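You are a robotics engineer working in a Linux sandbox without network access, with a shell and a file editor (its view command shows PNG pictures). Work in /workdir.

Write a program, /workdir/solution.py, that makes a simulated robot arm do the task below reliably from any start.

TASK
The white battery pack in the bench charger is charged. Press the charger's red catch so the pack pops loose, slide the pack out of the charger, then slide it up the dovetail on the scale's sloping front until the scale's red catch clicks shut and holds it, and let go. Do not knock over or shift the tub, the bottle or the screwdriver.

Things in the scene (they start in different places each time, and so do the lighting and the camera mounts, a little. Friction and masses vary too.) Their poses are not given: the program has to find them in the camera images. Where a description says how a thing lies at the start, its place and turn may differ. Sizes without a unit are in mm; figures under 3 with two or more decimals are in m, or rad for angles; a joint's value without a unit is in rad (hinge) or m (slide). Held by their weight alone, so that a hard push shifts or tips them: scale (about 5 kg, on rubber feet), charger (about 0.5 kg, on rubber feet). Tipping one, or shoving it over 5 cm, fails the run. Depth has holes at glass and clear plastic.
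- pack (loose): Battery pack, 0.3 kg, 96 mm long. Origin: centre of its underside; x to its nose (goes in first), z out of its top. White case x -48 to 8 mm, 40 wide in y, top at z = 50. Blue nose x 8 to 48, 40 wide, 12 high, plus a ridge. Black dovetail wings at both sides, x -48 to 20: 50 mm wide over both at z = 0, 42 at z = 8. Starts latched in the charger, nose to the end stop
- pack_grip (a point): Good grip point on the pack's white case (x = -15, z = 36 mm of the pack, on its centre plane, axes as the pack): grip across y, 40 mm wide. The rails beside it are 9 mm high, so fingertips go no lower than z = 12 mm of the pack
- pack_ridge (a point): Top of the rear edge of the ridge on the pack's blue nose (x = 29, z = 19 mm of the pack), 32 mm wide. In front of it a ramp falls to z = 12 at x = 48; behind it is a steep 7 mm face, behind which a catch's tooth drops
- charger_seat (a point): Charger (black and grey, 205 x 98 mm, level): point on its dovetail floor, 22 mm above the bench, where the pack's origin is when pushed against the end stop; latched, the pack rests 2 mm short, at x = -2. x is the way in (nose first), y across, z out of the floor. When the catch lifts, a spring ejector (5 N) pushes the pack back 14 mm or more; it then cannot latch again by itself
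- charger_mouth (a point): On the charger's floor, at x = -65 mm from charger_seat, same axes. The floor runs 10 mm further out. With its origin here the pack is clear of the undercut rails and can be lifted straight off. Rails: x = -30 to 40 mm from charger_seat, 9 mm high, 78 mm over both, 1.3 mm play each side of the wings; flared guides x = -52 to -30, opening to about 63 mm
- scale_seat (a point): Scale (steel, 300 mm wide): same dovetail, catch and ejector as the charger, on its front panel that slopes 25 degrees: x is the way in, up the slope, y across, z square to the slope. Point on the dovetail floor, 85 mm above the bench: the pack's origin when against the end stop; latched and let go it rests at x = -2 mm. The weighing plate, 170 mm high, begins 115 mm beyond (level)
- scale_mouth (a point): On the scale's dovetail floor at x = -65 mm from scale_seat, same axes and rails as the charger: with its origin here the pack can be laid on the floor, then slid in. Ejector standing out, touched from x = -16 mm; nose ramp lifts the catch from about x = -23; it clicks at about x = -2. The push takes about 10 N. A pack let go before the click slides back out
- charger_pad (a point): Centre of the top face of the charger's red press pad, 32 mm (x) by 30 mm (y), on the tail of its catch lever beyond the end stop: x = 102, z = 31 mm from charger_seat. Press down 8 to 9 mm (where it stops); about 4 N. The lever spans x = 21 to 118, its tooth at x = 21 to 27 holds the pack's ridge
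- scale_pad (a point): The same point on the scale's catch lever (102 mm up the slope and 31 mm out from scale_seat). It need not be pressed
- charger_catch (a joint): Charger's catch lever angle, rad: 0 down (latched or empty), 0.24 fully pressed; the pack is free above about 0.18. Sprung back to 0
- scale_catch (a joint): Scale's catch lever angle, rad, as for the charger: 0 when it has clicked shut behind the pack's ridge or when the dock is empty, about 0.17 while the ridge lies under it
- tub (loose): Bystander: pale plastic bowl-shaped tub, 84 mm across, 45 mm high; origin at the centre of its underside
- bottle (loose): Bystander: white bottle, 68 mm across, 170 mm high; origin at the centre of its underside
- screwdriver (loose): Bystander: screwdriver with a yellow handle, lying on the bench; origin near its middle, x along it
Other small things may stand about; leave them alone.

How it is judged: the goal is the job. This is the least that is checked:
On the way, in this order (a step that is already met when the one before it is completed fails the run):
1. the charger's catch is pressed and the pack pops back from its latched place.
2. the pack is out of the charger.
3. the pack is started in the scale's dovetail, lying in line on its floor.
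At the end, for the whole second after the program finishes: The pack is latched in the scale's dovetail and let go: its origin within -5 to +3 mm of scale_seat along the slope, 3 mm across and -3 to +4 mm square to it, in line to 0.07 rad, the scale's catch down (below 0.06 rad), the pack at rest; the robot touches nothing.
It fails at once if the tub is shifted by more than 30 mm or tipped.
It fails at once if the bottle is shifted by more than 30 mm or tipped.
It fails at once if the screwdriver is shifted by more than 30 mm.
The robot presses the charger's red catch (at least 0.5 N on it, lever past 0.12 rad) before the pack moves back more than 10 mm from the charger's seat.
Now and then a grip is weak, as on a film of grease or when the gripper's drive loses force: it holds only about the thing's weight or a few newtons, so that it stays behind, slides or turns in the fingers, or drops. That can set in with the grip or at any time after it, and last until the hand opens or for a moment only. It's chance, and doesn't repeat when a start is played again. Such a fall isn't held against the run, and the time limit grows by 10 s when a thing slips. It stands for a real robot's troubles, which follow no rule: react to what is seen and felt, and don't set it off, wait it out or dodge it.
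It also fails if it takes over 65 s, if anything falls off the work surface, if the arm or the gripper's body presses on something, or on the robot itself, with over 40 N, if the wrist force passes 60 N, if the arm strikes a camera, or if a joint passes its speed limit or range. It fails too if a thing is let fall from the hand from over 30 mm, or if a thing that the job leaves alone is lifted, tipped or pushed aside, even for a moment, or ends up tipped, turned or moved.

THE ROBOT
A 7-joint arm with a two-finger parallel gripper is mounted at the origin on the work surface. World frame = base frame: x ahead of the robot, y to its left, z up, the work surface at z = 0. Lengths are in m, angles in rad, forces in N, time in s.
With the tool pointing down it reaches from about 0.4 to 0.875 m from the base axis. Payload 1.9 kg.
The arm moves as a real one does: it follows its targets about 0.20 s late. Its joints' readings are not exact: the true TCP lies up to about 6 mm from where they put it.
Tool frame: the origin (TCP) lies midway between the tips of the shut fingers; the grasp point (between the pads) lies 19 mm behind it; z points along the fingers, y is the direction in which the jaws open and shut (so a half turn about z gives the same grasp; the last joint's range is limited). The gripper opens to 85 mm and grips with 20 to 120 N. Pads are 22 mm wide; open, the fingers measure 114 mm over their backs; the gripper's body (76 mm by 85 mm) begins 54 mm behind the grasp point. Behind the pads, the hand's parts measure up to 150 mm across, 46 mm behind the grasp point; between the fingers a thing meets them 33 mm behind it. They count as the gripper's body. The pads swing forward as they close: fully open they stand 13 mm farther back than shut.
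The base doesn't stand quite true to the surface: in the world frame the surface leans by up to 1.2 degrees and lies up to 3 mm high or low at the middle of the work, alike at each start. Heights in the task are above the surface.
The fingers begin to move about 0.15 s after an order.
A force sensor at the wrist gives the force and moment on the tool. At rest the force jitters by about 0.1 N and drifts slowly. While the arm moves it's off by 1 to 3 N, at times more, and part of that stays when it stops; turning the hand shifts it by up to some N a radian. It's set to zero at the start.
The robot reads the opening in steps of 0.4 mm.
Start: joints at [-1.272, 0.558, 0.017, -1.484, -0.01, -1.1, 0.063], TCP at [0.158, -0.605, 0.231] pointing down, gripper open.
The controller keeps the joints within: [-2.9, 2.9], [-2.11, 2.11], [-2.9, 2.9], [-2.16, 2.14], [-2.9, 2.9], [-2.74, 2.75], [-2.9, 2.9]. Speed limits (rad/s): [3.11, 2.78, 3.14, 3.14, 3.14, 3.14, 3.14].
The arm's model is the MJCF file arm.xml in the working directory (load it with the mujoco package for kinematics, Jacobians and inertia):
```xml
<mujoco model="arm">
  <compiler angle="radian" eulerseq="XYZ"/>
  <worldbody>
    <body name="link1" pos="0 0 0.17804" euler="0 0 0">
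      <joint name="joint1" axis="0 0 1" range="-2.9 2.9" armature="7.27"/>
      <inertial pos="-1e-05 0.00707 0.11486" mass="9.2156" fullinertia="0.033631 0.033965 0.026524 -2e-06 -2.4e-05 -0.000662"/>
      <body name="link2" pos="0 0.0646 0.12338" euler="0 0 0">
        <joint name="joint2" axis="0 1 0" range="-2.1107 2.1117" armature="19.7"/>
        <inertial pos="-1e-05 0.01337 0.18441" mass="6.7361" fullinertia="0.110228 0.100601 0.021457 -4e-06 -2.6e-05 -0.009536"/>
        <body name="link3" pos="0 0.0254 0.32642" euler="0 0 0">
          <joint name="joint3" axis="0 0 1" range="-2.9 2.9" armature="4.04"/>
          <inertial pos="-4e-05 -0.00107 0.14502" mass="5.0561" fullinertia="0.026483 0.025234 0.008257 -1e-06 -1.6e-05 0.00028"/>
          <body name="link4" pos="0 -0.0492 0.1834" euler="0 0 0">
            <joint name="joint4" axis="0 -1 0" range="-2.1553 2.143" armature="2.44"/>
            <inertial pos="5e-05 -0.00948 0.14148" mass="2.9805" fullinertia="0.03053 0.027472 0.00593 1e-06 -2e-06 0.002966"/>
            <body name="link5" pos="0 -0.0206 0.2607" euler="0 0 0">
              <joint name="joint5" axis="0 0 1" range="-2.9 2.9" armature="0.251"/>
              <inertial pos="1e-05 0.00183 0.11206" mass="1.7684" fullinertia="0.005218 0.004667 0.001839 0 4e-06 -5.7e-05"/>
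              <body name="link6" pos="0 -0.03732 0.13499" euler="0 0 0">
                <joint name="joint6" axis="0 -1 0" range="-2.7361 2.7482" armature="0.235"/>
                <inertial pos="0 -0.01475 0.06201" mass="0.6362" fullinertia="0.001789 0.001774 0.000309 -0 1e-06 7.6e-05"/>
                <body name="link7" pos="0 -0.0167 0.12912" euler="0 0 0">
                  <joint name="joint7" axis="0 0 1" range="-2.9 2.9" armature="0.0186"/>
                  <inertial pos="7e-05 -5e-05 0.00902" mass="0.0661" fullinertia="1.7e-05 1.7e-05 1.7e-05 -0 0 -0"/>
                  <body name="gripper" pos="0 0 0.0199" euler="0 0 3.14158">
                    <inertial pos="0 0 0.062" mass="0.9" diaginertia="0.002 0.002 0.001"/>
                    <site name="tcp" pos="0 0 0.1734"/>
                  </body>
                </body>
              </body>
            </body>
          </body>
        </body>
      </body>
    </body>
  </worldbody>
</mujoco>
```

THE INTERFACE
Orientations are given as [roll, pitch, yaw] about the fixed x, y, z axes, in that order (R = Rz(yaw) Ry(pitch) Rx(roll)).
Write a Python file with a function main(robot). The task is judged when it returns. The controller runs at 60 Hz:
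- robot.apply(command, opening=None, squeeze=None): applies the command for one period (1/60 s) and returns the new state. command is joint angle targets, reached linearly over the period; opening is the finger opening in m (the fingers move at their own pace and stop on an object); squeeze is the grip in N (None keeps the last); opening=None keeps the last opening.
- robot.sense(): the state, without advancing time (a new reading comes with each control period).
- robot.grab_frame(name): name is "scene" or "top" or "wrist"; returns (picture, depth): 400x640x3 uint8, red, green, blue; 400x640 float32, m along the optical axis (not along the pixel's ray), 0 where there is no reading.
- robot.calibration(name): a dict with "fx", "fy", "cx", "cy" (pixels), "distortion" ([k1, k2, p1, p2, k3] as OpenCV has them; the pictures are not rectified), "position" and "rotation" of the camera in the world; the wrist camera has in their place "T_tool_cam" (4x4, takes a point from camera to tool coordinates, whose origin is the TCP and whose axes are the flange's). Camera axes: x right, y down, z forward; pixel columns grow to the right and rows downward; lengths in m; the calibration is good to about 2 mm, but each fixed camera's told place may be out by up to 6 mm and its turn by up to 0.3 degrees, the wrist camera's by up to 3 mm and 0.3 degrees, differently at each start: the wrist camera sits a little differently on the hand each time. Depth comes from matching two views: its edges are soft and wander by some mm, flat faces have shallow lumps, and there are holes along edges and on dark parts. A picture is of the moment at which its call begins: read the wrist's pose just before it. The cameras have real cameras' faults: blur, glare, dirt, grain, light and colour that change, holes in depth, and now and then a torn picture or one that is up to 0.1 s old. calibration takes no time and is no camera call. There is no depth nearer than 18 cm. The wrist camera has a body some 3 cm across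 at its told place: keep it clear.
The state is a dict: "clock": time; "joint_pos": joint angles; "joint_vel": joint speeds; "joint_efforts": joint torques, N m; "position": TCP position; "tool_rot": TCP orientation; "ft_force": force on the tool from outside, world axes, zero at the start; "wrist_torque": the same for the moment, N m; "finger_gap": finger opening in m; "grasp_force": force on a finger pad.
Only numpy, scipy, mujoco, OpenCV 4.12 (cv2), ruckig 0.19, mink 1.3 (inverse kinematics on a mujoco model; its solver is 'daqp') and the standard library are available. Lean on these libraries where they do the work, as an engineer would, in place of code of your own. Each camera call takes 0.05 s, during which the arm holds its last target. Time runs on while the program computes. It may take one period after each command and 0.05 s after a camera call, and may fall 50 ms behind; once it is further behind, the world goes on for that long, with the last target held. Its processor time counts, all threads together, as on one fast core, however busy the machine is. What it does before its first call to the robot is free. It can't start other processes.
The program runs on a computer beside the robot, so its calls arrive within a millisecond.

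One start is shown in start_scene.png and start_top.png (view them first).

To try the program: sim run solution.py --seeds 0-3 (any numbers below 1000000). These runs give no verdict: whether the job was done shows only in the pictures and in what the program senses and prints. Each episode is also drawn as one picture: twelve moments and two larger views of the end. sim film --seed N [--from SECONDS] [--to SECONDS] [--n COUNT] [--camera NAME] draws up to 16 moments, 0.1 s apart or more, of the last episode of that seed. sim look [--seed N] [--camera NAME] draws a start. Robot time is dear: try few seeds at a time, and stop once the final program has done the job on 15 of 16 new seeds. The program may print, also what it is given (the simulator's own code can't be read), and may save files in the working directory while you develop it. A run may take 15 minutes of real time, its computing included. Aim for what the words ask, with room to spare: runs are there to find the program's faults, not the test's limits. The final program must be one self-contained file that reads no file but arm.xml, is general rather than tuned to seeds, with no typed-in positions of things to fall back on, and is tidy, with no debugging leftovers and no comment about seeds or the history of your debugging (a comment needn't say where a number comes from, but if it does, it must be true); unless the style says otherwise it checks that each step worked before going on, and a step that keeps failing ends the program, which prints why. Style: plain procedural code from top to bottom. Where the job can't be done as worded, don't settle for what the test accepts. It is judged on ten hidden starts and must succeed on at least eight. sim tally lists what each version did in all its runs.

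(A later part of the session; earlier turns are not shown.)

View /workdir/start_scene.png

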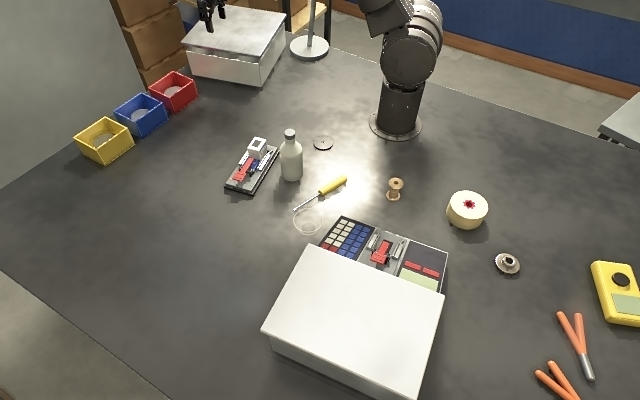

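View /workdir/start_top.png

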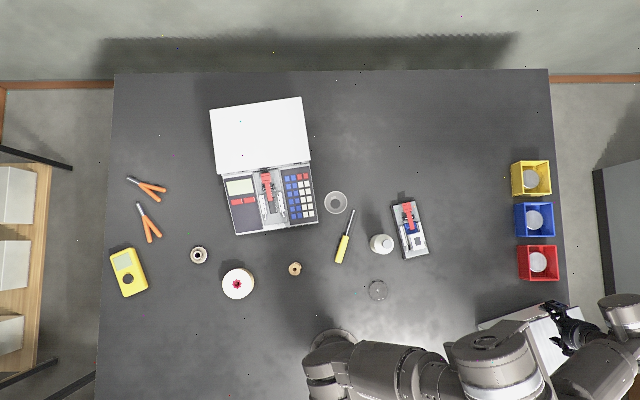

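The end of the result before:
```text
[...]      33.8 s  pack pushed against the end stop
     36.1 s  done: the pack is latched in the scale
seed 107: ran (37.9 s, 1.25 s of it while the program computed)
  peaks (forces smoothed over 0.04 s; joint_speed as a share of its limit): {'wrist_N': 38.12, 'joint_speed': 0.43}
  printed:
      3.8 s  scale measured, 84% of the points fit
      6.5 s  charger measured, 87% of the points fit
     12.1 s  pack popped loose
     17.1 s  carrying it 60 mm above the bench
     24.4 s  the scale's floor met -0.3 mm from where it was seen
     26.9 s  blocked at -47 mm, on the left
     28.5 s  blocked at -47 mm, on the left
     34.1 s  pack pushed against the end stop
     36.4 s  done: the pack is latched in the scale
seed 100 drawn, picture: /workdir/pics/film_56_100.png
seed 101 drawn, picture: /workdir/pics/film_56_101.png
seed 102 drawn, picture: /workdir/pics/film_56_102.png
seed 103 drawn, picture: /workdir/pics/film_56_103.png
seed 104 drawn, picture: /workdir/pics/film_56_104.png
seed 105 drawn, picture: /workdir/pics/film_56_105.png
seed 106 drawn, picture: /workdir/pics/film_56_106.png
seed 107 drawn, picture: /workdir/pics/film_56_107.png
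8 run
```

```bash
cd /workdir && sim tally; wc -l solution.py; cat harness.py
```

```bash
cd /workdir && sed -n 1,450p solution.py
```

```bash
cd /workdir && sed -n 450,900p solution.py
```

View /workdir/pics/film_56_107.png

```text
versions 1-6: 23 runs
version 7, i_hover.py: 3 runs, on seeds 8,21-22; peak wrist force 19 N, highest fall 9 mm, largest shift of a thing to be left alone 0 mm
version 8, i_short.py: 1 runs, on seeds 7; peak wrist force 33 N, highest fall 0 mm, largest shift of a thing to be left alone 0 mm
version 9, harness.py: 8 runs, on seeds 7-14; peak wrist force 31 N, highest fall 0 mm, largest shift of a thing to be left alone 0 mm
version 10, j_slide.py: 2 runs, on seeds 15-16; peak wrist force 18 N, highest fall 8 mm, largest shift of a thing to be left alone 0 mm
version 11, j_hover.py: 1 runs, on seeds 17; peak wrist force 16 N, highest fall 2 mm, largest shift of a thing to be left alone 0 mm
version 12, j_early.py: 1 runs, on seeds 18; peak wrist force 19 N, highest fall 0 mm, largest shift of a thing to be left alone 0 mm
version 13, j_carry.py: 2 runs, on seeds 19-20; peak wrist force 16 N, highest fall 90 mm, largest shift of a thing to be left alone 0 mm
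version 14, i_y.py: 3 runs, on seeds 24; peak wrist force 34 N, highest fall 0 mm, largest shift of a thing to be left alone 0 mm
version 15, i_lift.py: 1 runs, on seeds 25; peak wrist force 18 N, highest fall 0 mm, largest shift of a thing to be left alone 0 mm
version 16, harness.py: 2 runs, on seeds 1,12; peak wrist force 17 N, highest fall 0 mm, largest shift of a thing to be left alone 0 mm
version 17, i_fast.py: 1 runs, on seeds 14; peak wrist force 17 N, highest fall 92 mm, largest shift of a thing to be left alone 0 mm
version 18, solution.py as it stands: 8 runs, on seeds 100-107; peak wrist force 38 N, highest fall 0 mm, largest shift of a thing to be left alone 0 mm
892 solution.py
import sys,pickle,traceback,os;sys.path.insert(0,'/workdir')
import numpy as np, solution as S
np.set_printoptions(precision=1,suppress=True,linewidth=200)
class R:
    def __init__(s,r): s.r=r;s.log=[];s.fr=[];s.marks=[];s.loc={};s.hook=None
    def sense(s): return s.r.sense()
    def calibration(s,n): return s.r.calibration(n)
    def apply(s,q,o=None,z=None):
        if s.hook: o=s.hook(o)
        st=s.r.apply(q,o,z)
        if st['clock']>62.5: raise RuntimeError('harness clock')
        s.log.append((np.array(q),st));return st
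    def grab_frame(s,n):
        st=s.r.sense();f=s.r.grab_frame(n);s.fr.append((n,st,f));return f
def wrap(r,name):
    f=getattr(S,name)
    def g(*a,**k):
        i=len(r.log);out=f(*a,**k);j=len(r.log)
        if name=='locate_docks': r.loc.update(charger=out.charger,scale=out.scale,bench=out.bench,world=out)
        r.marks.append((name,i,j))
        if j>i:
            F=max(np.linalg.norm(l[1]['ft_force']) for l in r.log[i:j])
            x=''
            if name in('pop_pack','look_for_pack'):
                T=np.linalg.inv(r.loc['charger' if name=='pop_pack' else 'scale'])@(out if name=='pop_pack' else out[0]);x=np.r_[T[:3,3]*1e3,S.Rotation.from_matrix(T[:3,:3]).as_euler('xyz',degrees=True)]
            print(f"      [{name} {r.log[i][1]['clock']:.1f}-{r.log[j-1][1]['clock']:.1f} peak {F:.0f} N {x}]")
        return out
    setattr(S,name,g)
def main(robot,setup=None):
    r=R(robot)
    for n in 'locate_docks pop_pack grasp slide_out carry lay_on_floor slide_home slide_back put_down shift_pack look_for_pack'.split(): wrap(r,n)
    if setup: setup(r)
    try: S.main(r)
    except Exception: traceback.print_exc(file=sys.stdout)
    finally:
        n=f'd/r_{os.getpid()}.pkl';print(n)
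        pickle.dump(dict(log=r.log,fr=r.fr,marks=r.marks,loc=r.loc,cal={k:robot.calibration(k) for k in('top','wrist','scene')}),open(n,'wb'))
```

```text
"""Move the battery pack from the bench charger into the dovetail on the scale.

The top camera finds both docks roughly and the wrist camera's depth measures them closely.
Contacts are felt with the wrist force sensor. A pack that slips is put down (or found where
it fell) and gripped afresh. Poses are 4x4 matrices in the world frame.
"""
from itertools import islice, product
from types import SimpleNamespace

import cv2
import mink
import mujoco
import numpy as np
from numpy.linalg import inv, norm
from ruckig import InputParameter, Ruckig, Trajectory
from scipy.ndimage import map_coordinates
from scipy.optimize import least_squares
from scipy.spatial.transform import Rotation

MM = 1e-3
DT = 1 / 60
X, Y, Z = np.eye(3)
SLOPE = np.radians(25)
SQUEEZE = 90.0
FLOOR_FRICTION = 0.25
OPENING = 62 * MM
TRAVEL_HEIGHT = 0.23            # the empty hand passes over the bottle and the scale
CARRY_HEIGHT = 0.06             # least height of the carried pack's underside
CHECK_HEIGHT = 0.08             # from here the bench behind the held pack is far enough to give depth
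SHUT_FINGER_EDGE = 6.9 * MM     # half the width of the shut fingertips' outline in the depth picture
MAP_LOW, MAP_HIGH, MAP_CELL = np.array([0.1, -0.8]), np.array([1.0, 0.8]), 5 * MM

# Shapes seen from above, as blocks mirrored in y: (x0, x1, |y|0, |y|1, z at x0, z at x1) in mm.
DOCK = [(-75, 120, 0, 40, 0, 0), (-30, 40, 22, 39, 9, 9), (48, 58, 0, 22, 16, 16),
        (58, 73, 12, 20, 21, 21), (21, 86, 0, 8, 28, 28), (86, 118, 0, 15, 31, 31)]
PACK = [(-48, 20, 0, 23, 4, 4), (8, 48, 0, 20, 12, 12), (29, 48, 0, 16, 19, 12), (-48, 8, 0, 20, 50, 50)]
FULL_DOCK = DOCK + [(x0 - 2, x1 - 2, *rest) for x0, x1, *rest in PACK]
CHARGER = [(-100, 145, 0, 66, -22, -22), (-80, 125, 0, 49, -10, -10)] + FULL_DOCK
SCALE = [(-125, 100, 0, 175, -85, -85), (-95, 115, 0, 148, -50, 48), (115, 250, 0, 150, 85, 85)]


# ---------------------------------------------------------------- geometry

def pose(x=0.0, y=0.0, z=0.0, roll=0.0, pitch=0.0, yaw=0.0):
    T = np.eye(4)
    T[:3, :3] = Rotation.from_euler("xyz", [roll, pitch, yaw]).as_matrix()
    T[:3, 3] = x, y, z
    return T


def transform(T, points):
    return points @ T[:3, :3].T + T[:3, 3]


def at_height(T, z):
    return pose(z=z - T[2, 3]) @ T


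def between(A, B, share):
    """The pose that lies the given share of the way from A to B."""
    turn = Rotation.from_matrix(B[:3, :3] @ A[:3, :3].T).as_rotvec()
    T = A + share * (B - A)
    T[:3, :3] = Rotation.from_rotvec(share * turn).as_matrix() @ A[:3, :3]
    return T


def span(A, B):
    """The length of the way from A to B, a radian of turn counting as 0.25 m."""
    return max(norm(B[:3, 3] - A[:3, 3]), 0.25 * Rotation.from_matrix(B[:3, :3] @ A[:3, :3].T).magnitude())


def along(stops):
    """Poses about 30 mm apart on the straight lines through the stops."""
    for A, B in zip(stops, stops[1:]):
        for share in np.linspace(0, 1, int(span(A, B) / 0.03) + 2):
            yield between(A, B, share)


def heading(T):
    return np.arctan2(T[1, 0], T[0, 0])


def box_points(x0, x1, half_width, z0, z1):
    """A grid of points, at most 30 mm apart, that fills a box given in mm."""
    ticks = [np.linspace(a, b, int((b - a) / 30) + 2) for a, b in ((x0, x1), (-half_width, half_width), (z0, z1))]
    return np.stack(np.meshgrid(*ticks), axis=-1).reshape(-1, 3) * MM


def grip_at(x, z, lean):
    """The tool in the pack's frame for a grip across it at (x, z) mm, leaning toward the nose (degrees)."""
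    return pose(x * MM, 0, z * MM, pitch=np.radians(lean)) @ DOWN @ pose(z=16 * MM)


DOWN = pose(roll=np.pi)
# The working grip leans: square to the scale's slope, the wrist would be near its singularity
# and the elbow at its limit.
GRIP = grip_at(-15, 36, 33)
# Grips for a fallen pack, each with the pose in which it is put down again. Held by its nose or
# its side it cannot be laid quite flat; it is stood on an edge from which it settles upright.
EDGE_TILT = np.radians(34)
SHIFTING_GRIPS = (
    [(grip_at(x, 36, lean), pose()) for x, lean in ((-15, 33), (-15, 0), (-15, 55), (-36, -8))]
    + [(grip_at(42, 8, lean), pose(-48 * MM) @ pose(pitch=-EDGE_TILT) @ pose(48 * MM)) for lean in (90, 100, 110)]
    + [(pose(-20 * MM, 0, 25 * MM, roll=-side * np.pi / 2) @ grip_at(0, 18, lean),
        pose(y=-side * 25 * MM, roll=side * EDGE_TILT) @ pose(y=side * 25 * MM))
       for side in (1, -1) for lean in (0, 15, -15)])
HAND_POINTS = np.vstack([box_points(-20, 20, 72, -100, -60),        # knuckles
                         box_points(-40, 40, 45, -250, -70),        # body and flange
                         box_points(-70, 70, 70, -380, -250),       # wrist
                         box_points(48, 88, 20, -165, -123)])       # camera
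PACK_POINTS = box_points(-48, 48, 25, 0, 50)


# ---------------------------------------------------------------- arm

def connect(robot):
    model = mujoco.MjModel.from_xml_path("arm.xml")
    model.jnt_range[:] *= 0.99
    arm = SimpleNamespace(robot=robot, config=mink.Configuration(model))
    arm.reach = mink.FrameTask("tcp", "site", position_cost=1.0, orientation_cost=0.3)
    arm.elbow = mink.PostureTask(model, cost=np.array([0, 0, 1e-2, 0, 0, 0, 0]))
    arm.elbow.set_target(np.zeros(7))
    arm.limits = [mink.ConfigurationLimit(model),
                  mink.VelocityLimit(model, {f"joint{i}": 2.0 for i in range(1, 8)})]
    arm.state = robot.sense()
    arm.config.update(np.array(arm.state["joint_pos"]))
    arm.target = tool_pose(arm)
    arm.wrenches = [np.zeros(6)]
    arm.cameras = {name: camera_model(robot.calibration(name)) for name in ("top", "wrist")}
    return arm


def report(arm, text):
    print(f"{arm.state['clock']:5.1f} s  {text}")


def tool_pose(arm):
    return pose(*arm.state["position"], *arm.state["tool_rot"])


def holding(arm):
    return 34 * MM < arm.state["finger_gap"] < 54 * MM


def firm(arm):
    return holding(arm) and arm.state["grasp_force"] > SQUEEZE / 2


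def moment_about(arm, load, point):
    """The moment of a measured wrench about a point; the sensor's own is about the flange."""
    return load[3:] - np.cross(point - transform(tool_pose(arm), -0.173 * Z), load[:3])


def wrench(arm, samples=4):
    return np.mean(arm.wrenches[-samples:], axis=0)


def solve(arm, config, target, period):
    arm.reach.set_target(mink.SE3.from_matrix(target))
    velocity = mink.solve_ik(config, [arm.reach, arm.elbow], period, "daqp", 1e-6, limits=arm.limits)
    config.integrate_inplace(velocity, period)


def reachable(arm, stops):
    """Whether the arm can go from where it is through the stops, clear of its wrist singularity."""
    config = mink.Configuration(arm.config.model, arm.config.q)
    for target in along([arm.target] + stops):
        for _ in range(2):
            solve(arm, config, target, 0.1)
        if norm(arm.reach.compute_error(config)) > 0.004 or abs(config.q[5]) < 0.25:
            return False
    return True


def step(arm, target, opening=None, squeeze=None):
    arm.target = target
    solve(arm, arm.config, target, DT)
    arm.state = arm.robot.apply(arm.config.q, opening, squeeze)
    arm.wrenches = arm.wrenches[-11:] + [np.r_[arm.state["ft_force"], arm.state["wrist_torque"]]]


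def hold(arm, seconds, opening=None):
    for _ in range(round(seconds / DT)):
        step(arm, arm.target, opening)


def settle(arm, tolerance=0.7 * MM):
    for _ in range(60):
        step(arm, arm.target)
        if norm(arm.state["position"] - arm.target[:3, 3]) < tolerance and norm(arm.state["joint_vel"]) < 0.025:
            return


def move(arm, goal, speed=0.4, opening=None, loaded=False, limit=np.inf):
    """Move in a straight line. False if the load is lost or the force changes by more than limit."""
    start, tare = arm.target, wrench(arm, 12)
    length = max(span(start, goal), 1e-6)
    request, profile = InputParameter(1), Trajectory(1)
    request.target_position = [length]
    request.max_velocity, request.max_acceleration, request.max_jerk = [speed], [3 * speed], [24 * speed]
    Ruckig(1).calculate(request, profile)
    for t in np.arange(DT, profile.duration + DT, DT):
        step(arm, between(start, goal, profile.at_time(min(t, profile.duration))[0][0] / length), opening)
        if norm((wrench(arm) - tare)[:3]) > limit:
            step(arm, tool_pose(arm))
            return False
        if loaded and not holding(arm):
            return False
    return True


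def travel(arm, goal, opening=None):
    """Take the empty hand to goal by way of the travel height."""
    if arm.target[2, 3] < TRAVEL_HEIGHT - 5 * MM:
        move(arm, at_height(arm.target, TRAVEL_HEIGHT))
    move(arm, at_height(goal, TRAVEL_HEIGHT), 0.5, opening)
    move(arm, goal)


def resistance(force, direction):
    """The force against a direction; along the floor (x), less the friction from bearing on it."""
    return -force @ direction - FLOOR_FRICTION * max(force[2], 0) * abs(direction[0])


def push(arm, frame, direction, distance, speed, limit, tare, give=(0, 0, 0), press=0.0):
    """Creep along a direction of frame until the force against it passes limit (True) or the distance
    is covered or the load lost (False). The path may shift by up to give along the frame's axes, to
    yield to side forces and to bear on the floor with the force press."""
    axes, start, give = frame[:3, :3], arm.target, np.array(give)
    shift, loaded = np.zeros(3), holding(arm)
    for travelled in np.arange(speed * DT, distance + speed * DT, speed * DT):
        force = (wrench(arm, 3) - tare)[:3] @ axes
        if resistance(force, direction) > limit:
            lead = (arm.target[:3, 3] - arm.state["position"]) @ axes @ direction
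            step(arm, pose(*(-lead * axes @ direction)) @ arm.target)
            return True
        if loaded and not holding(arm):
            break
        side, up = force[1] - np.clip(force[1], -3, 3), np.clip(force[2] - press, -8, 8)
        shift = np.clip(shift + MM * DT * (0.25 * side * Y + 0.1 * up * Z), -give, give)
        step(arm, pose(*(axes @ (travelled * direction + shift))) @ start)
    return False


# ---------------------------------------------------------------- cameras

def camera_model(c):
    K = np.array([[c["fx"], 0, c["cx"]], [0, c["fy"], c["cy"]], [0, 0, 1]])
    distortion = np.array(c["distortion"], float)
    v, u = np.mgrid[:400, :640].astype(np.float32)
    rays = cv2.undistortPoints(np.dstack([u, v]).reshape(-1, 1, 2), K, distortion).reshape(400, 640, 2)
    mount = np.array(c["T_tool_cam"]) if "T_tool_cam" in c else pose(*c["position"], *c["rotation"])
    return SimpleNamespace(K=K, distortion=distortion, rays=np.dstack([rays, np.ones_like(u)]), mount=mount)


def project(camera, points):
    """Rows and columns at which a camera sees points given in the frame that carries it."""
    local = transform(inv(camera.mount), points)
    return cv2.projectPoints(local, np.zeros(3), np.zeros(3), camera.K, camera.distortion)[0][:, 0, ::-1].T


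def depth_picture(arm, name):
    """Three depth pictures, taken with the arm at rest, merged into one with fewer holes."""
    if name == "wrist":
        settle(arm, 1.5 * MM)
        hold(arm, 0.1)
    a, b, c = (arm.robot.grab_frame(name)[1] for _ in range(3))
    median = np.maximum(np.minimum(a, b), np.minimum(np.maximum(a, b), c))
    return cv2.medianBlur(np.where(median > 0, median, np.maximum(np.maximum(a, b), c)), 3)


def scan(arm, name="wrist"):
    """World points, one for each pixel; NaN where there is no depth."""
    camera, depth = arm.cameras[name], depth_picture(arm, name)
    T = tool_pose(arm) @ camera.mount if name == "wrist" else camera.mount
    return transform(np.float32(T), camera.rays * np.where(depth > 0, depth, np.nan)[..., None])


def valid_points(cloud):
    return cloud[np.isfinite(cloud[..., 2])]


def outline(arm, depth, starts, direction, length):
    """How far from the starts (tool frame) the outline of the hand or its load lies along direction.
    They are too near for the wrist camera to measure, so they show as a sharp hole in its depth.
    NaN if there is no background to show the outline."""
    steps = np.arange(0, length, 0.1 * MM)
    pixels = project(arm.cameras["wrist"], (starts[:, None] + steps[:, None] * direction).reshape(-1, 3))
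    seen = map_coordinates(np.float32(depth > 0), pixels, order=1).reshape(len(starts), -1) > 0.5
    # Holes in the background can only widen the outline, so the narrower readings are trusted.
    reached = steps[seen.argmax(axis=1)][seen.any(axis=1)]
    return np.percentile(reached, 25) if len(reached) > len(starts) / 2 else np.nan


def centre_wrist_camera(arm):
    """Correct the wrist camera's sideways place from the outline of the shut fingertips."""
    for _ in range(3):
        depth = depth_picture(arm, "wrist")
        front = outline(arm, depth, np.outer(np.linspace(-3, 3, 7) * MM, Y), X, 20 * MM)
        # 5 mm behind the tips' front edge the fingers' wider parts come into view.
        starts = np.outer(front - np.linspace(1.2, 3.6, 7) * MM, X)
        offset = outline(arm, depth, starts, Y, 16 * MM) - SHUT_FINGER_EDGE
        if abs(offset) < 4.5 * MM:
            arm.cameras["wrist"].mount = pose(y=-offset) @ arm.cameras["wrist"].mount
            return
    raise RuntimeError("the wrist camera cannot make out the fingertips")


def pack_sits_true(arm):
    """Whether the tip and the side of the held pack's nose show where the grip should put them."""
    depth = depth_picture(arm, "wrist")
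    T = inv(GRIP)
    across = np.array([30, 0, 0]) + np.outer(np.linspace(-12, 12, 9), Y)
    lengthwise = np.array([0, 0, 12]) + np.outer(np.linspace(32, 42, 9), X)
    tip = outline(arm, depth, transform(T, across * MM), T[:3, 0], 40 * MM) - 18 * MM
    side = outline(arm, depth, transform(T, lengthwise * MM), -T[:3, 1], 30 * MM) - 20 * MM
    return not (abs(tip) > 5 * MM or abs(side) > 1.5 * MM)


# ---------------------------------------------------------------- finding things

def relief(blocks, x, y):
    """Height of a shape over (x, y); NaN outside it."""
    z = np.full(np.shape(x), np.nan)
    for x0, x1, y0, y1, z0, z1 in np.array(blocks) * MM:
        inside = (x >= x0) & (x < x1) & (abs(y) >= y0) & (abs(y) < y1)
        z[inside] = np.fmax(z[inside], z0 + (z1 - z0) * (x[inside] - x0) / (x1 - x0))
    return z


def height_map(points, cell):
    """Mean height in each cell of the work area, and whether the cell was seen."""
    shape = np.ceil((MAP_HIGH - MAP_LOW) / cell).astype(int)
    ij = np.floor((points[:, :2] - MAP_LOW) / cell).astype(int)
    inside = ((ij >= 0) & (ij < shape)).all(axis=1)
    index = np.ravel_multi_index(ij[inside].T, shape)
    count = np.bincount(index, minlength=shape.prod()).reshape(shape)
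    total = np.bincount(index, points[inside, 2], shape.prod()).reshape(shape)
    return np.float32(total / np.maximum(count, 1)), count > 0


def search(points, blocks, cell):
    """The place and heading at which a shape best matches the points, and the rms height error."""
    height, seen = height_map(points, cell)

    def correlate(image, kernel):
        return cv2.filter2D(np.float32(image), -1, np.float32(kernel), borderType=cv2.BORDER_CONSTANT)

    size = np.array(blocks) * MM
    middle = (size[:, 0].min() + size[:, 1].max()) / 2
    n = int(np.hypot(size[:, 1].max() - middle, size[:, 3].max()) / cell) + 1
    gx, gy = np.mgrid[-n:n + 1, -n:n + 1] * cell
    best, least = None, np.inf
    for yaw in np.radians(np.arange(-90, 91, 10)):
        c, s = np.cos(yaw), np.sin(yaw)
        z = relief(blocks, c * gx + s * gy + middle, c * gy - s * gx)
        known, z = np.isfinite(z), np.nan_to_num(z)
        overlap = correlate(seen, known)
        error = correlate(height ** 2, known) - 2 * correlate(height, z) + correlate(seen, z ** 2)
        error = np.where(overlap > 0.6 * known.sum(), error / np.maximum(overlap, 1), np.inf)
        if error.min() < least:
            spot = np.array(np.unravel_index(error.argmin(), error.shape))
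            best, least = pose(*(MAP_LOW + (spot + 0.5) * cell), yaw=yaw) @ pose(-middle), error.min()
    return best, np.sqrt(abs(least))


def refine(points, blocks, T, blurs=(5, 2, 1), tilt=True):
    """Fit a shape to the points from the guess T, blurring it less and less (mm).
    Returns its pose and the share of the points over it that lie on it."""
    gx, gy = (np.mgrid[-150:260, -180:180] + 0.5) * MM
    z = relief(blocks, gx, gy)
    known, z = np.float32(np.isfinite(z)), np.float32(np.nan_to_num(z))

    def sample(image, local):
        return map_coordinates(image, (local[:, :2] / MM + [149.5, 179.5]).T, order=1)

    points = points[::len(points) // 70000 + 1]
    points = points[sample(cv2.dilate(known, np.ones((41, 41))), transform(inv(T), points)) > 0.5]
    points = points[::len(points) // 9000 + 1]
    for blur in blurs:
        smooth = cv2.GaussianBlur(z, None, blur) / np.maximum(cv2.GaussianBlur(known, None, blur), 1e-6)
        local = transform(inv(T), points)
        local = local[sample(cv2.erode(known, np.ones((5, 5))), local) > 0.99]
        if len(local) < 100:
            return T, 0.0
        free = np.diag([1, 1, 1, 20, 20, 20]) * MM
        free = free if tilt and blur == blurs[-1] else free[[0, 1, 2, 5]]

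        def misfit(v):
            moved = transform(inv(pose(*((v - 1) @ free))), local)
            return (moved[:, 2] - sample(smooth, moved)) / MM

        fit = least_squares(misfit, np.ones(len(free)), loss="soft_l1", f_scale=blur,
                            diff_step=0.01, max_nfev=20, ftol=1e-4)
        T = T @ pose(*((fit.x - 1) @ free))
    return T, np.mean(abs(fit.fun) < 2.5)


def find_pack(cloud):
    """The pose of the pack, found by the flat top of its case; None if that is not in view."""
    smooth = cv2.GaussianBlur(cloud, (3, 3), 0)
    down, right = smooth[4:, 2:-2] - smooth[:-4, 2:-2], smooth[2:-2, 4:] - smooth[2:-2, :-4]
    normal = np.cross(down, right)
    unbroken = np.maximum(norm(down, axis=2), norm(right, axis=2)) < 9 * MM
    facing_up = unbroken & (abs(normal[..., 2]) > 0.68 * norm(normal, axis=2))
    facing_up = cv2.morphologyEx(np.uint8(facing_up), cv2.MORPH_OPEN, np.ones((3, 3)))
    _, labels, stats, _ = cv2.connectedComponentsWithStats(facing_up, connectivity=4)
    points = valid_points(cloud[::2, ::2])
    best, most = None, 0.2
    for label in np.flatnonzero((stats[:, 4] > 700) & (stats[:, 4] < 20000)):
        top = valid_points(cloud[2:-2, 2:-2][labels == label]).astype(float)
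        spread, axes = np.linalg.eigh(np.cov(top.T))
        up = axes[:, 0] * np.sign(axes[2, 0])
        plane = pose(*top.mean(axis=0))
        plane[:3, :3] = np.c_[axes[:, 2], np.cross(up, axes[:, 2]), up]
        centre, size, angle = cv2.minAreaRect(np.float32(transform(inv(plane), top)[:, :2] / MM))
        if spread[0] > (1.5 * MM) ** 2 or not (46 < max(size) < 59 and 30 < min(size) < 43):
            continue
        for turn in (0, 180):
            yaw = np.radians(angle + turn + (90 if size[1] > size[0] else 0))
            T = plane @ pose(centre[0] * MM, centre[1] * MM, yaw=yaw) @ pose(20 * MM, 0, -50 * MM)
            local = transform(inv(T), points)
            nose = local[(abs(local[:, 0] - 28 * MM) < 17 * MM) & (abs(local[:, 1]) < 18 * MM)]
            match = np.sum(abs(nose[:, 2] - relief(PACK, nose[:, 0], nose[:, 1])) < 3 * MM) / max(len(nose), 50)
            if match > most:
                best, most = T, match
    return best


def find_fallen_pack(arm, world, cloud):
    """The pose of a pack that stands on its tail or lies on its side; None if none is in full view."""
    points = transform(inv(world.bench), valid_points(cloud[::3, ::3]))
    points = points[(points[:, 2] > height_under(world, points) + 10 * MM) & (points[:, 2] < 0.11)]
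    if len(points):
        points = points[norm(points[:, :2] - np.median(points[:, :2], axis=0), axis=1) < 0.07]
    if len(points) < 150:
        return None
    camera = arm.cameras["wrist"]
    rows = project(camera, transform(inv(tool_pose(arm)) @ world.bench, points))[0]
    if rows.min() < 4 or np.percentile(rows, 99) > project(camera, np.array([[14 * MM, 0, 0]]))[0, 0]:
        return None         # cut off by the picture's edge or by the fingers
    points = points[::len(points) // 250 + 1]
    low = np.array([(x0, -y1, 0) for x0, _, _, y1, _, _ in PACK]) * MM
    high = np.array([(x1, y1, (z0 + z1) / 2) for _, x1, _, y1, z0, z1 in PACK]) * MM

    def distance(T):
        local = transform(inv(T), points)[:, None]
        outside = np.maximum(low - local, local - high)
        return np.min(norm(np.maximum(outside, 0), axis=2) + np.minimum(outside.max(axis=2), 0), axis=1) / MM
```

```text

    def fitted(T, free, rounds):
        def moved(v):
            shift = pose(*((v - 1) @ (np.diag([1, 1, 1, 20, 20, 20]) * MM)[free]))
            return pose(*T[:3, 3]) @ shift @ pose(*-T[:3, 3]) @ T

        fit = least_squares(lambda v: distance(moved(v)), np.ones(len(free)), loss="soft_l1",
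                            diff_step=0.01, x_scale=10, max_nfev=rounds)
        return fit.cost, moved(fit.x)

    rests = [pose(20 * MM, 0, 48 * MM, pitch=-np.pi / 2)]
    rests += [pose(10 * MM, side * 20 * MM, 25 * MM, roll=side * np.radians(96)) for side in (1, -1)]
    rests = rests[:1] if np.percentile(points[:, 2], 95) > 65 * MM else rests[1:]
    fits = [fitted(pose(*points[:, :2].mean(axis=0), yaw=yaw) @ rest, [0, 1, 5], 10)
            for rest in rests for yaw in np.radians(np.arange(0, 360, 45))]
    _, T = fitted(min(fits, key=lambda fit: fit[0])[1], list(range(6)), 20)
    return world.bench @ T if np.mean(abs(distance(T)) < 2.5) > 0.75 else None


def survey(arm):
    """From the top camera: the bench, both docks roughly, and the height of everything that stands about."""
    points = valid_points(scan(arm, "top"))
    grey = cv2.cvtColor(arm.robot.grab_frame("top")[0], cv2.COLOR_RGB2GRAY)
    points = points[(points[:, 2] > -0.05) & (points[:, 2] < 0.25) & (norm(points[:, :2], axis=1) < 1.05)]
    basis, plane = np.c_[points[::7, :2], np.ones(len(points[::7]))], np.zeros(3)
    for band in (0.025, 0.012):
        near = abs(points[::7, 2] - basis @ plane) < band
        plane = np.linalg.lstsq(basis[near], points[::7, 2][near], rcond=None)[0]
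    bench = pose(z=plane[2], roll=plane[1], pitch=-plane[0])
    points = transform(inv(bench), points)

    docks = []
    for blocks, seat_height, cell in ((CHARGER, 22 * MM, 8 * MM), (SCALE, 85 * MM, 14 * MM)):
        T, error = search(points - seat_height * Z, blocks, cell)
        if error > 2 * cell:
            return None
        docks.append(refine(points, blocks, pose(z=seat_height) @ T, (8, 3), tilt=False)[0])

    height, seen = height_map(points, MAP_CELL)
    height[cv2.blur(height, (2, 2)) < 9 * MM] = 0
    height[cv2.erode(np.uint8(~seen), np.ones((3, 3))) > 0] = 45 * MM       # the clear tub gives no depth
    cells = MAP_LOW + (np.indices(height.shape).transpose(1, 2, 0) + 0.5) * MAP_CELL
    # Things too thin for the depth, such as the screwdriver's shaft, stand out in the picture.
    detail = np.uint8(cv2.absdiff(grey, cv2.medianBlur(grey, 9)) > 25)
    _, labels, stats, _ = cv2.connectedComponentsWithStats(detail)
    detail = np.float32(detail * (stats[labels, 4] > 10))
    pixels = project(arm.cameras["top"], transform(bench, np.dstack([cells, 0 * height]).reshape(-1, 3)))
    thin = map_coordinates(detail, pixels, order=1).reshape(height.shape) > 0.3
    height[thin] = np.maximum(height[thin], 10 * MM)
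    local = transform(inv(docks[0]), np.dstack([cells, height]))
    vacated = (abs(local[..., 0] + 25 * MM) < 45 * MM) & (abs(local[..., 1]) < 40 * MM)
    height[vacated] = 31 * MM                                               # the rails, once the pack is gone
    height = cv2.dilate(height, cv2.getStructuringElement(cv2.MORPH_ELLIPSE, (9, 9)))
    return SimpleNamespace(bench=bench, height=height, charger=bench @ docks[0],
                           scale=bench @ docks[1] @ pose(pitch=-SLOPE), regripped=False)


def height_under(world, points):
    """The height that the survey saw at points of the bench's frame, with a margin round every thing."""
    return map_coordinates(world.height, ((points[:, :2] - MAP_LOW) / MAP_CELL - 0.5).T, order=0, mode="nearest")


def clearance(world, T, points):
    """The least height of the points, placed at T, over what stands beneath them."""
    placed = transform(inv(world.bench) @ T, points)
    return np.min(placed[:, 2] - height_under(world, placed))


def before_scale(world):
    """The place on the bench in front of the scale's dovetail."""
    return on_bench(world, world.scale) @ pose(-0.17)


def on_bench(world, T):
    """The pose of a pack that stands on the bench beneath T, with the same heading."""
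    local = inv(world.bench) @ T
    return world.bench @ pose(*local[:2, 3], yaw=heading(local))


def place_in(dock, pack):
    """How far along a dock's dovetail the pack lies; None if it does not lie in it."""
    local = inv(dock) @ pack
    x, y, z = local[:3, 3]
    in_line = local[0, 0] > np.cos(0.1) and abs(y) < 6 * MM and abs(z) < 6 * MM
    return x if in_line and -0.07 < x < 0.01 else None


def held_at(arm, dock):
    """Where the grip puts the pack's origin, in a dock's frame."""
    return (inv(dock) @ tool_pose(arm) @ inv(GRIP))[:3, 3]


# ---------------------------------------------------------------- steps of the job

def locate_docks(arm):
    for _ in range(3):
        world = survey(arm)
        if world is not None:
            break
    else:
        raise RuntimeError("the top camera does not show the charger and the scale")
    hold(arm, DT, opening=0.0)
    view = world.scale @ pose(0.01, pitch=SLOPE) @ DOWN
    travel(arm, at_height(view, TRAVEL_HEIGHT))
    centre_wrist_camera(arm)
    world.scale = measure_dock(arm, world.scale, DOCK, "scale")
    travel(arm, world.charger @ pose(0.01, 0, 0.125) @ DOWN)
    world.charger = measure_dock(arm, world.charger, FULL_DOCK, "charger")
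    return world


def measure_dock(arm, dock, blocks, name):
    for _ in range(3):
        dock, match = refine(valid_points(scan(arm)), blocks, dock)
        if match > 0.75:
            report(arm, f"{name} measured, {match:.0%} of the points fit")
            return dock
    raise RuntimeError(f"the wrist camera cannot make out the {name}'s dovetail")


def pop_pack(arm, world):
    """Press the charger's catch to its stop with the shut fingers; returns the loosened pack's pose."""
    charger = world.charger
    pad = charger @ pose(102 * MM, 0, 31 * MM) @ DOWN
    for limit in (8.0, 12.0, 16.0):
        move(arm, pad @ pose(z=-0.05), opening=0.0)
        move(arm, pad @ pose(z=-7 * MM), 0.2)
        settle(arm, 1.5 * MM)
        push(arm, charger, -Z, 23 * MM, 0.01, limit, wrench(arm))
        hold(arm, 0.3)
        move(arm, pad @ pose(z=-0.06), 0.3)
        move(arm, charger @ pose(-0.04) @ GRIP @ pose(-0.025, 0, -0.11), opening=OPENING)
        pack = find_pack(scan(arm))
        if pack is None:
            pack, _ = look_for_pack(arm, world, charger @ pose(-0.06))
        x = place_in(charger, pack)
        if x is None or x < -10 * MM:
            report(arm, "pack popped loose")
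            return pack
    raise RuntimeError("the pack stays latched although the charger's catch was pressed")


def look_for_pack(arm, world, guess):
    """Look at the guessed place from the travel height, then around it. Returns the pack's pose and the scan."""
    around = [on_bench(world, guess) @ pose(x, y) for x, y in ((-0.08, 0), (0.1, 0), (0, 0.16), (0, -0.16))]
    around += [before_scale(world), world.scale]
    for place in [guess] + sorted(around, key=lambda T: norm(T[:3, 3] - guess[:3, 3])):
        view = place @ pose(0, 0, 0.03, pitch=SLOPE) @ DOWN @ pose(-0.04)
        travel(arm, view @ pose(z=(TRAVEL_HEIGHT - view[2, 3]) / view[2, 2]), OPENING)
        cloud = scan(arm)
        pack = find_pack(cloud)
        if pack is None:
            pack = find_fallen_pack(arm, world, cloud)
        if pack is not None:
            return pack, cloud
    raise RuntimeError("the pack cannot be found, or lies upside down")


def latched(world, pack, cloud):
    """Whether the scan shows the pack at the scale's seat with the catch down behind its ridge."""
    if norm(pack[:3, 3] - world.scale[:3, 3]) > 20 * MM:
        return False
    points = valid_points(cloud)
    scale, match = refine(points, FULL_DOCK, world.scale)       # the push may have shifted it a little
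    if match > 0.75:
        world.scale = scale
    x, local = place_in(world.scale, pack), transform(inv(world.scale), points)
    tooth = local[(abs(local[:, 0] - 30 * MM) < 5 * MM) & (abs(local[:, 1]) < 5 * MM), 2]
    return x is not None and x > -6 * MM and (len(tooth) < 20 or np.median(tooth) < 31 * MM)


def approach(arm, world, tool):
    """The stops by which the hand comes down to a grip on a loose pack; None if it cannot."""
    stops = [at_height(tool, TRAVEL_HEIGHT), tool]
    pointing_down = tool[2, 2] < -np.cos(np.radians(50))
    return stops if pointing_down and clearance(world, tool, HAND_POINTS) > 0 and reachable(arm, stops) else None


def grasp(arm, world, pack, grip):
    """Close the fingers on the pack. Returns the wrench of the empty hand, or None on a miss."""
    # The last few mm run the way the pack will go, upward and out of the charger: joints that
    # have to reverse stick for a moment, which would drive the gripped pack into its floor.
    run_up = 8 * MM if place_in(world.charger, pack) is not None else 0
    entry = pose(z=-2 * MM) @ pack @ pose(run_up) @ grip
    if arm.target[2, 3] > TRAVEL_HEIGHT - 5 * MM:
        travel(arm, pose(z=0.05) @ entry)
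    else:
        move(arm, pose(z=0.05) @ entry)
    if not move(arm, entry, 0.12, limit=12.0):
        return None
    hold(arm, 0.15)
    move(arm, pack @ grip, 0.05)
    settle(arm, 1.0 * MM)
    tare = wrench(arm, 8)
    # The pads swing forward as they bite, so the squeeze is built up gently.
    for squeeze in np.r_[np.full(22, 20.0), np.linspace(20.0, SQUEEZE, 18)]:
        step(arm, arm.target, 0.0, squeeze)
    hold(arm, 0.1)
    return tare if holding(arm) else None


def slide_out(arm, world, tare):
    """Draw the pack out of the charger's rails and lift it a little. False if it has stayed behind."""
    charger = world.charger
    step(arm, pose(z=0.8 * MM) @ arm.target)
    if not firm(arm) or push(arm, charger, -X, held_at(arm, charger)[0] + 66 * MM, 0.04, 15.0, tare, (0, 2 * MM, 0)):
        return False
    hold(arm, 0.2)
    if not firm(arm) or push(arm, charger, Z, 11 * MM, 0.03, 8.0, tare):
        return False
    hold(arm, 0.45)
    # A free pack hangs beneath the fingers. Wings still under the rails load it well ahead of them.
    load = wrench(arm, 10) - tare
    nose_down = moment_about(arm, load, transform(tool_pose(arm), -16 * MM * Z)) @ charger[:3, 1]
    return firm(arm) and 1.5 < -load[2] < 6.0 and nose_down < 0.15


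def carry(arm, world):
    """Carry the pack to the front of the scale, low and round tall things. False if it is lost."""
    start, goal = on_bench(world, arm.target @ inv(GRIP)), before_scale(world)
    body = np.vstack([PACK_POINTS, transform(GRIP, HAND_POINTS)])
    options = []
    for detour in np.arange(0, 0.13, 0.03):
        x = start[0, 3] - detour
        route = [start, pose(-detour) @ start, pose(min(0, x - goal[0, 3])) @ goal, goal] if detour else [start, goal]
        height = max(CARRY_HEIGHT, 25 * MM - min(clearance(world, T, body) for T in along(route)))
        if detour == 0 or min(norm(T[:2, 3]) for T in route) > 0.34:
            options.append((height + 0.4 * detour, height, route))
    _, height, route = min(options, key=lambda option: option[0])
    report(arm, f"carrying it {height / MM:.0f} mm above the bench")
    stops = [pose(z=height) @ T @ GRIP for T in route]
    if arm.target[2, 3] < stops[0][2, 3] - 15 * MM:
        stops.insert(0, at_height(arm.target, stops[0][2, 3]))
    stops.append(pose(z=max(CHECK_HEIGHT, 25 * MM - clearance(world, goal, body))) @ goal @ GRIP)
    return all(move(arm, stop, 0.25, loaded=True) for stop in stops)


def ways_down(world, start, grip, tilt):
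    """Ways of taking the pack from the tool pose start to a free patch of the bench where the working
    grip can take it, the handiest first: each the stops up to 25 mm above the bench."""
    home = before_scale(world)
    spots = [home @ pose(x, y, yaw=yaw) for x in (0, -0.04, 0.05, 0.1) for y in np.arange(-0.3, 0.31, 0.05)
             for yaw in np.radians([0, 30, -30, 60, -60, 90, -90])]
    spots.sort(key=lambda T: norm(T[:3, 3] - home[:3, 3]) + 0.08 * abs(heading(inv(home) @ T)))
    body = np.vstack([transform(inv(grip), PACK_POINTS), HAND_POINTS])
    highest = max(0.11, 30 * MM - clearance(world, start, body))
    for spot in spots:
        end = spot @ tilt @ grip
        if (clearance(world, spot, PACK_POINTS) > -1 * MM and clearance(world, end, HAND_POINTS) > 8 * MM
                and clearance(world, spot @ GRIP, HAND_POINTS) > 5 * MM):
            end = pose(z=25 * MM) @ end
            lift = pose(z=max(0, 15 * MM - min(clearance(world, T, body) for T in along([start, end]))))
            if lift[2, 3] < highest:
                yield [lift @ start, lift @ end, end]


def way_down(arm, world, grip, tilt, lead_in=()):
    """The first way down that the arm can follow, after the tool poses lead_in; None if there is none."""
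    start = lead_in[-1] if lead_in else arm.target
    for stops in islice(ways_down(world, start, grip, tilt), 12):
        if reachable(arm, [*lead_in, *stops, pose(z=-25 * MM) @ stops[-1], at_height(stops[-1], TRAVEL_HEIGHT)]):
            return stops
    return None


def put_down(arm, world, stops):
    """Follow a way down and lower the pack until it meets the bench."""
    raised, across, above = stops
    if (move(arm, raised, 0.2, loaded=True) and move(arm, across, 0.3, loaded=True)
            and move(arm, above, 0.15, loaded=True, limit=15.0)):
        settle(arm, 2 * MM)
        push(arm, world.bench, -Z, 33 * MM, 0.012, 4.0, wrench(arm))


def lay_on_floor(arm, world):
    """Feel for the floor at the scale's mouth with the pack's nose. Returns the wrench with the pack
    hanging free, or None if the floor is not met firmly at the right height."""
    mouth = world.scale @ pose(-90 * MM)
    if not (move(arm, mouth @ pose(z=20 * MM) @ GRIP, 0.2, loaded=True, limit=15.0)
            and move(arm, mouth @ pose(z=5 * MM) @ GRIP, 0.07, loaded=True, limit=10.0)):
        return None
    settle(arm, 1.0 * MM)
    tare = wrench(arm, 8)
    if not push(arm, mouth, -Z, 11 * MM, 0.006, 8.0, tare):
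        return None
    floor = held_at(arm, mouth)[2]
    report(arm, f"the scale's floor met {floor / MM:+.1f} mm from where it was seen")
    step(arm, mouth @ pose(z=floor + 0.3 * MM) @ GRIP)
    return tare if floor < 3.5 * MM and holding(arm) else None


def slide_home(arm, world, tare):
    """Push the pack up the dovetail. True if it meets the end stop, which lies past the click.
    The force limits are low because some 15 N can shove the scale."""
    scale = world.scale

    def push_to(x, speed, limit):
        aim = (inv(scale) @ arm.target @ inv(GRIP))[0, 3]
        return holding(arm) and push(arm, scale, X, x - aim, speed, limit, tare, (0, 1.5 * MM, 1.0 * MM), press=4.0)

    def felt():
        return resistance((wrench(arm, 10) - tare)[:3] @ scale[:3, :3], X)

    for _ in range(4):
        if not (push_to(-73 * MM, 0.015, 7.0) or push_to(-30 * MM, 0.025, 8.0)):
            break
        # The nose or a wing has met the end of a rail: the moment tells on which side.
        front = transform(tool_pose(arm) @ inv(GRIP), 34 * MM * X)
        side = np.sign(moment_about(arm, wrench(arm, 3) - tare, front) @ scale[:3, 2])
        report(arm, f"blocked at {held_at(arm, scale)[0] / MM:.0f} mm, on the {'left' if side > 0 else 'right'}")
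        back = scale[:3, :3] @ np.array([-7, -1.4 * side, 0.5]) * MM
        move(arm, pose(*back) @ arm.target, 0.03)
        hold(arm, 0.4)
    else:
        return False

    push_to(-9 * MM, 0.025, 13.0)
    push_to(-5 * MM, 0.008, 13.0)
    sliding = felt()
    if sliding < 3.5:
        return False        # the ejector's 5 N is not felt: the fingers are slipping over the pack
    for _ in range(3):
        if not push_to(10 * MM, 0.007, sliding + 3.0):
            return False
        push(arm, scale, X, 2 * MM, 0.007, 16.0, tare)
        hold(arm, 0.3)
        if held_at(arm, scale)[0] > -4 * MM and felt() > sliding + 2.0:
            report(arm, "pack pushed against the end stop")
            return True
    return False


def slide_back(arm, world, tare):
    """Draw the pack back out of the scale's rails. False if it will not come."""
    distance = held_at(arm, world.scale)[0] + 80 * MM
    step(arm, pose(*(world.scale[:3, 2] * 2.3 * MM)) @ arm.target)
    return not push(arm, world.scale, -X, distance, 0.03, 11.0, tare, (0, 2.5 * MM, 1.5 * MM))


def insert(arm, world, tare):
    """Push the pack home from the scale's floor, or else take it off again. True if it stays there."""
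    if tare is not None:
        if slide_home(arm, world, tare):
            return True
        report(arm, "the pack did not go home")
        if holding(arm) and not slide_back(arm, world, tare):
            return True
    if holding(arm):
        move(arm, world.scale @ pose(-95 * MM, 0, 25 * MM) @ GRIP, 0.15, loaded=True)
    return False


def let_go(arm):
    hold(arm, 0.45, opening=OPENING)


def plan_shift(arm, world, pack):
    """A grip on the pack and a way down for it: the pose to grip it at, the grip, its tilt and the stops."""
    # A little roll, which the pack follows as the fingers close, helps at the edge of the arm's reach.
    for roll, (grip, tilt), turn in product(np.radians([0, 12, -12]), SHIFTING_GRIPS, (0, np.pi)):
        taken, grip = pack @ pose(z=25 * MM, roll=roll) @ pose(z=-25 * MM), grip @ pose(yaw=turn)
        stops = approach(arm, world, taken @ grip)
        stops = stops and way_down(arm, world, grip, tilt, stops)
        if stops:
            return taken, grip, tilt, stops
    raise RuntimeError("the pack lies where the hand cannot get at it")


def shift_pack(arm, world, pack):
    """Put a pack that the working grip cannot take upright on a free patch. Returns where to look for it."""
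    report(arm, "righting the pack on a free patch of the bench")
    pack, grip, tilt, stops = plan_shift(arm, world, pack)
    if grasp(arm, world, pack, grip) is not None:
        put_down(arm, world, stops)
    left = on_bench(world, tool_pose(arm) @ inv(grip) @ inv(tilt)) if holding(arm) else pose(*arm.target[:2, 3])
    let_go(arm)
    move(arm, arm.target @ pose(z=-0.05), 0.15)
    return left


def transfer(arm, world, pack):
    """One try at taking the pack from where it lies into the scale. Returns where to look for it next."""
    in_charger, in_scale = place_in(world.charger, pack), place_in(world.scale, pack)
    if in_charger is not None:
        pack = world.charger @ pose(in_charger)
    elif in_scale is not None:
        pack = world.scale @ pose(in_scale)
    elif not approach(arm, world, pack @ GRIP):
        return shift_pack(arm, world, pack)

    tare = grasp(arm, world, pack, GRIP)
    if tare is None:
        report(arm, "the grip missed")
        let_go(arm)
        return on_bench(world, pack)
    if in_charger is not None and not slide_out(arm, world, tare):
        report(arm, "the pack did not come with the hand")
        push(arm, world.charger, -Z, held_at(arm, world.charger)[2], 0.012, 4.0, tare)
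        let_go(arm)
        return pack
    if in_scale is None and not carry(arm, world):
        report(arm, "the pack was lost on the way")
        left = on_bench(world, tool_pose(arm))
        let_go(arm)
        return left
    if in_scale is not None:
        home = insert(arm, world, tare)
    elif firm(arm) and (world.regripped or pack_sits_true(arm)):
        home = insert(arm, world, lay_on_floor(arm, world))
    else:
        # The look at the pack refuses a grip only once; after that the touch on the floor decides.
        report(arm, "the grip is weak or the pack has moved in it")
        home, world.regripped = False, True
    if home:
        let_go(arm)
        return world.scale

    left = before_scale(world)
    if holding(arm):
        report(arm, "putting the pack down to grip it afresh")
        stops = way_down(arm, world, GRIP, pose())
        if stops is None:
            raise RuntimeError("the pack has slipped in the fingers and there is no room to put it down")
        put_down(arm, world, stops)
        left = on_bench(world, tool_pose(arm) @ inv(GRIP))
    let_go(arm)
    return left


def main(robot):
    cv2.setNumThreads(1)
    arm = connect(robot)
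    try:
        world = locate_docks(arm)
        pack = pop_pack(arm, world)
        for _ in range(6):
            pack, cloud = look_for_pack(arm, world, transfer(arm, world, pack))
            if latched(world, pack, cloud):
                report(arm, "done: the pack is latched in the scale")
                return
        raise RuntimeError("the pack would not latch in the scale")
    except RuntimeError as reason:
        report(arm, f"stopped: {reason}")
```

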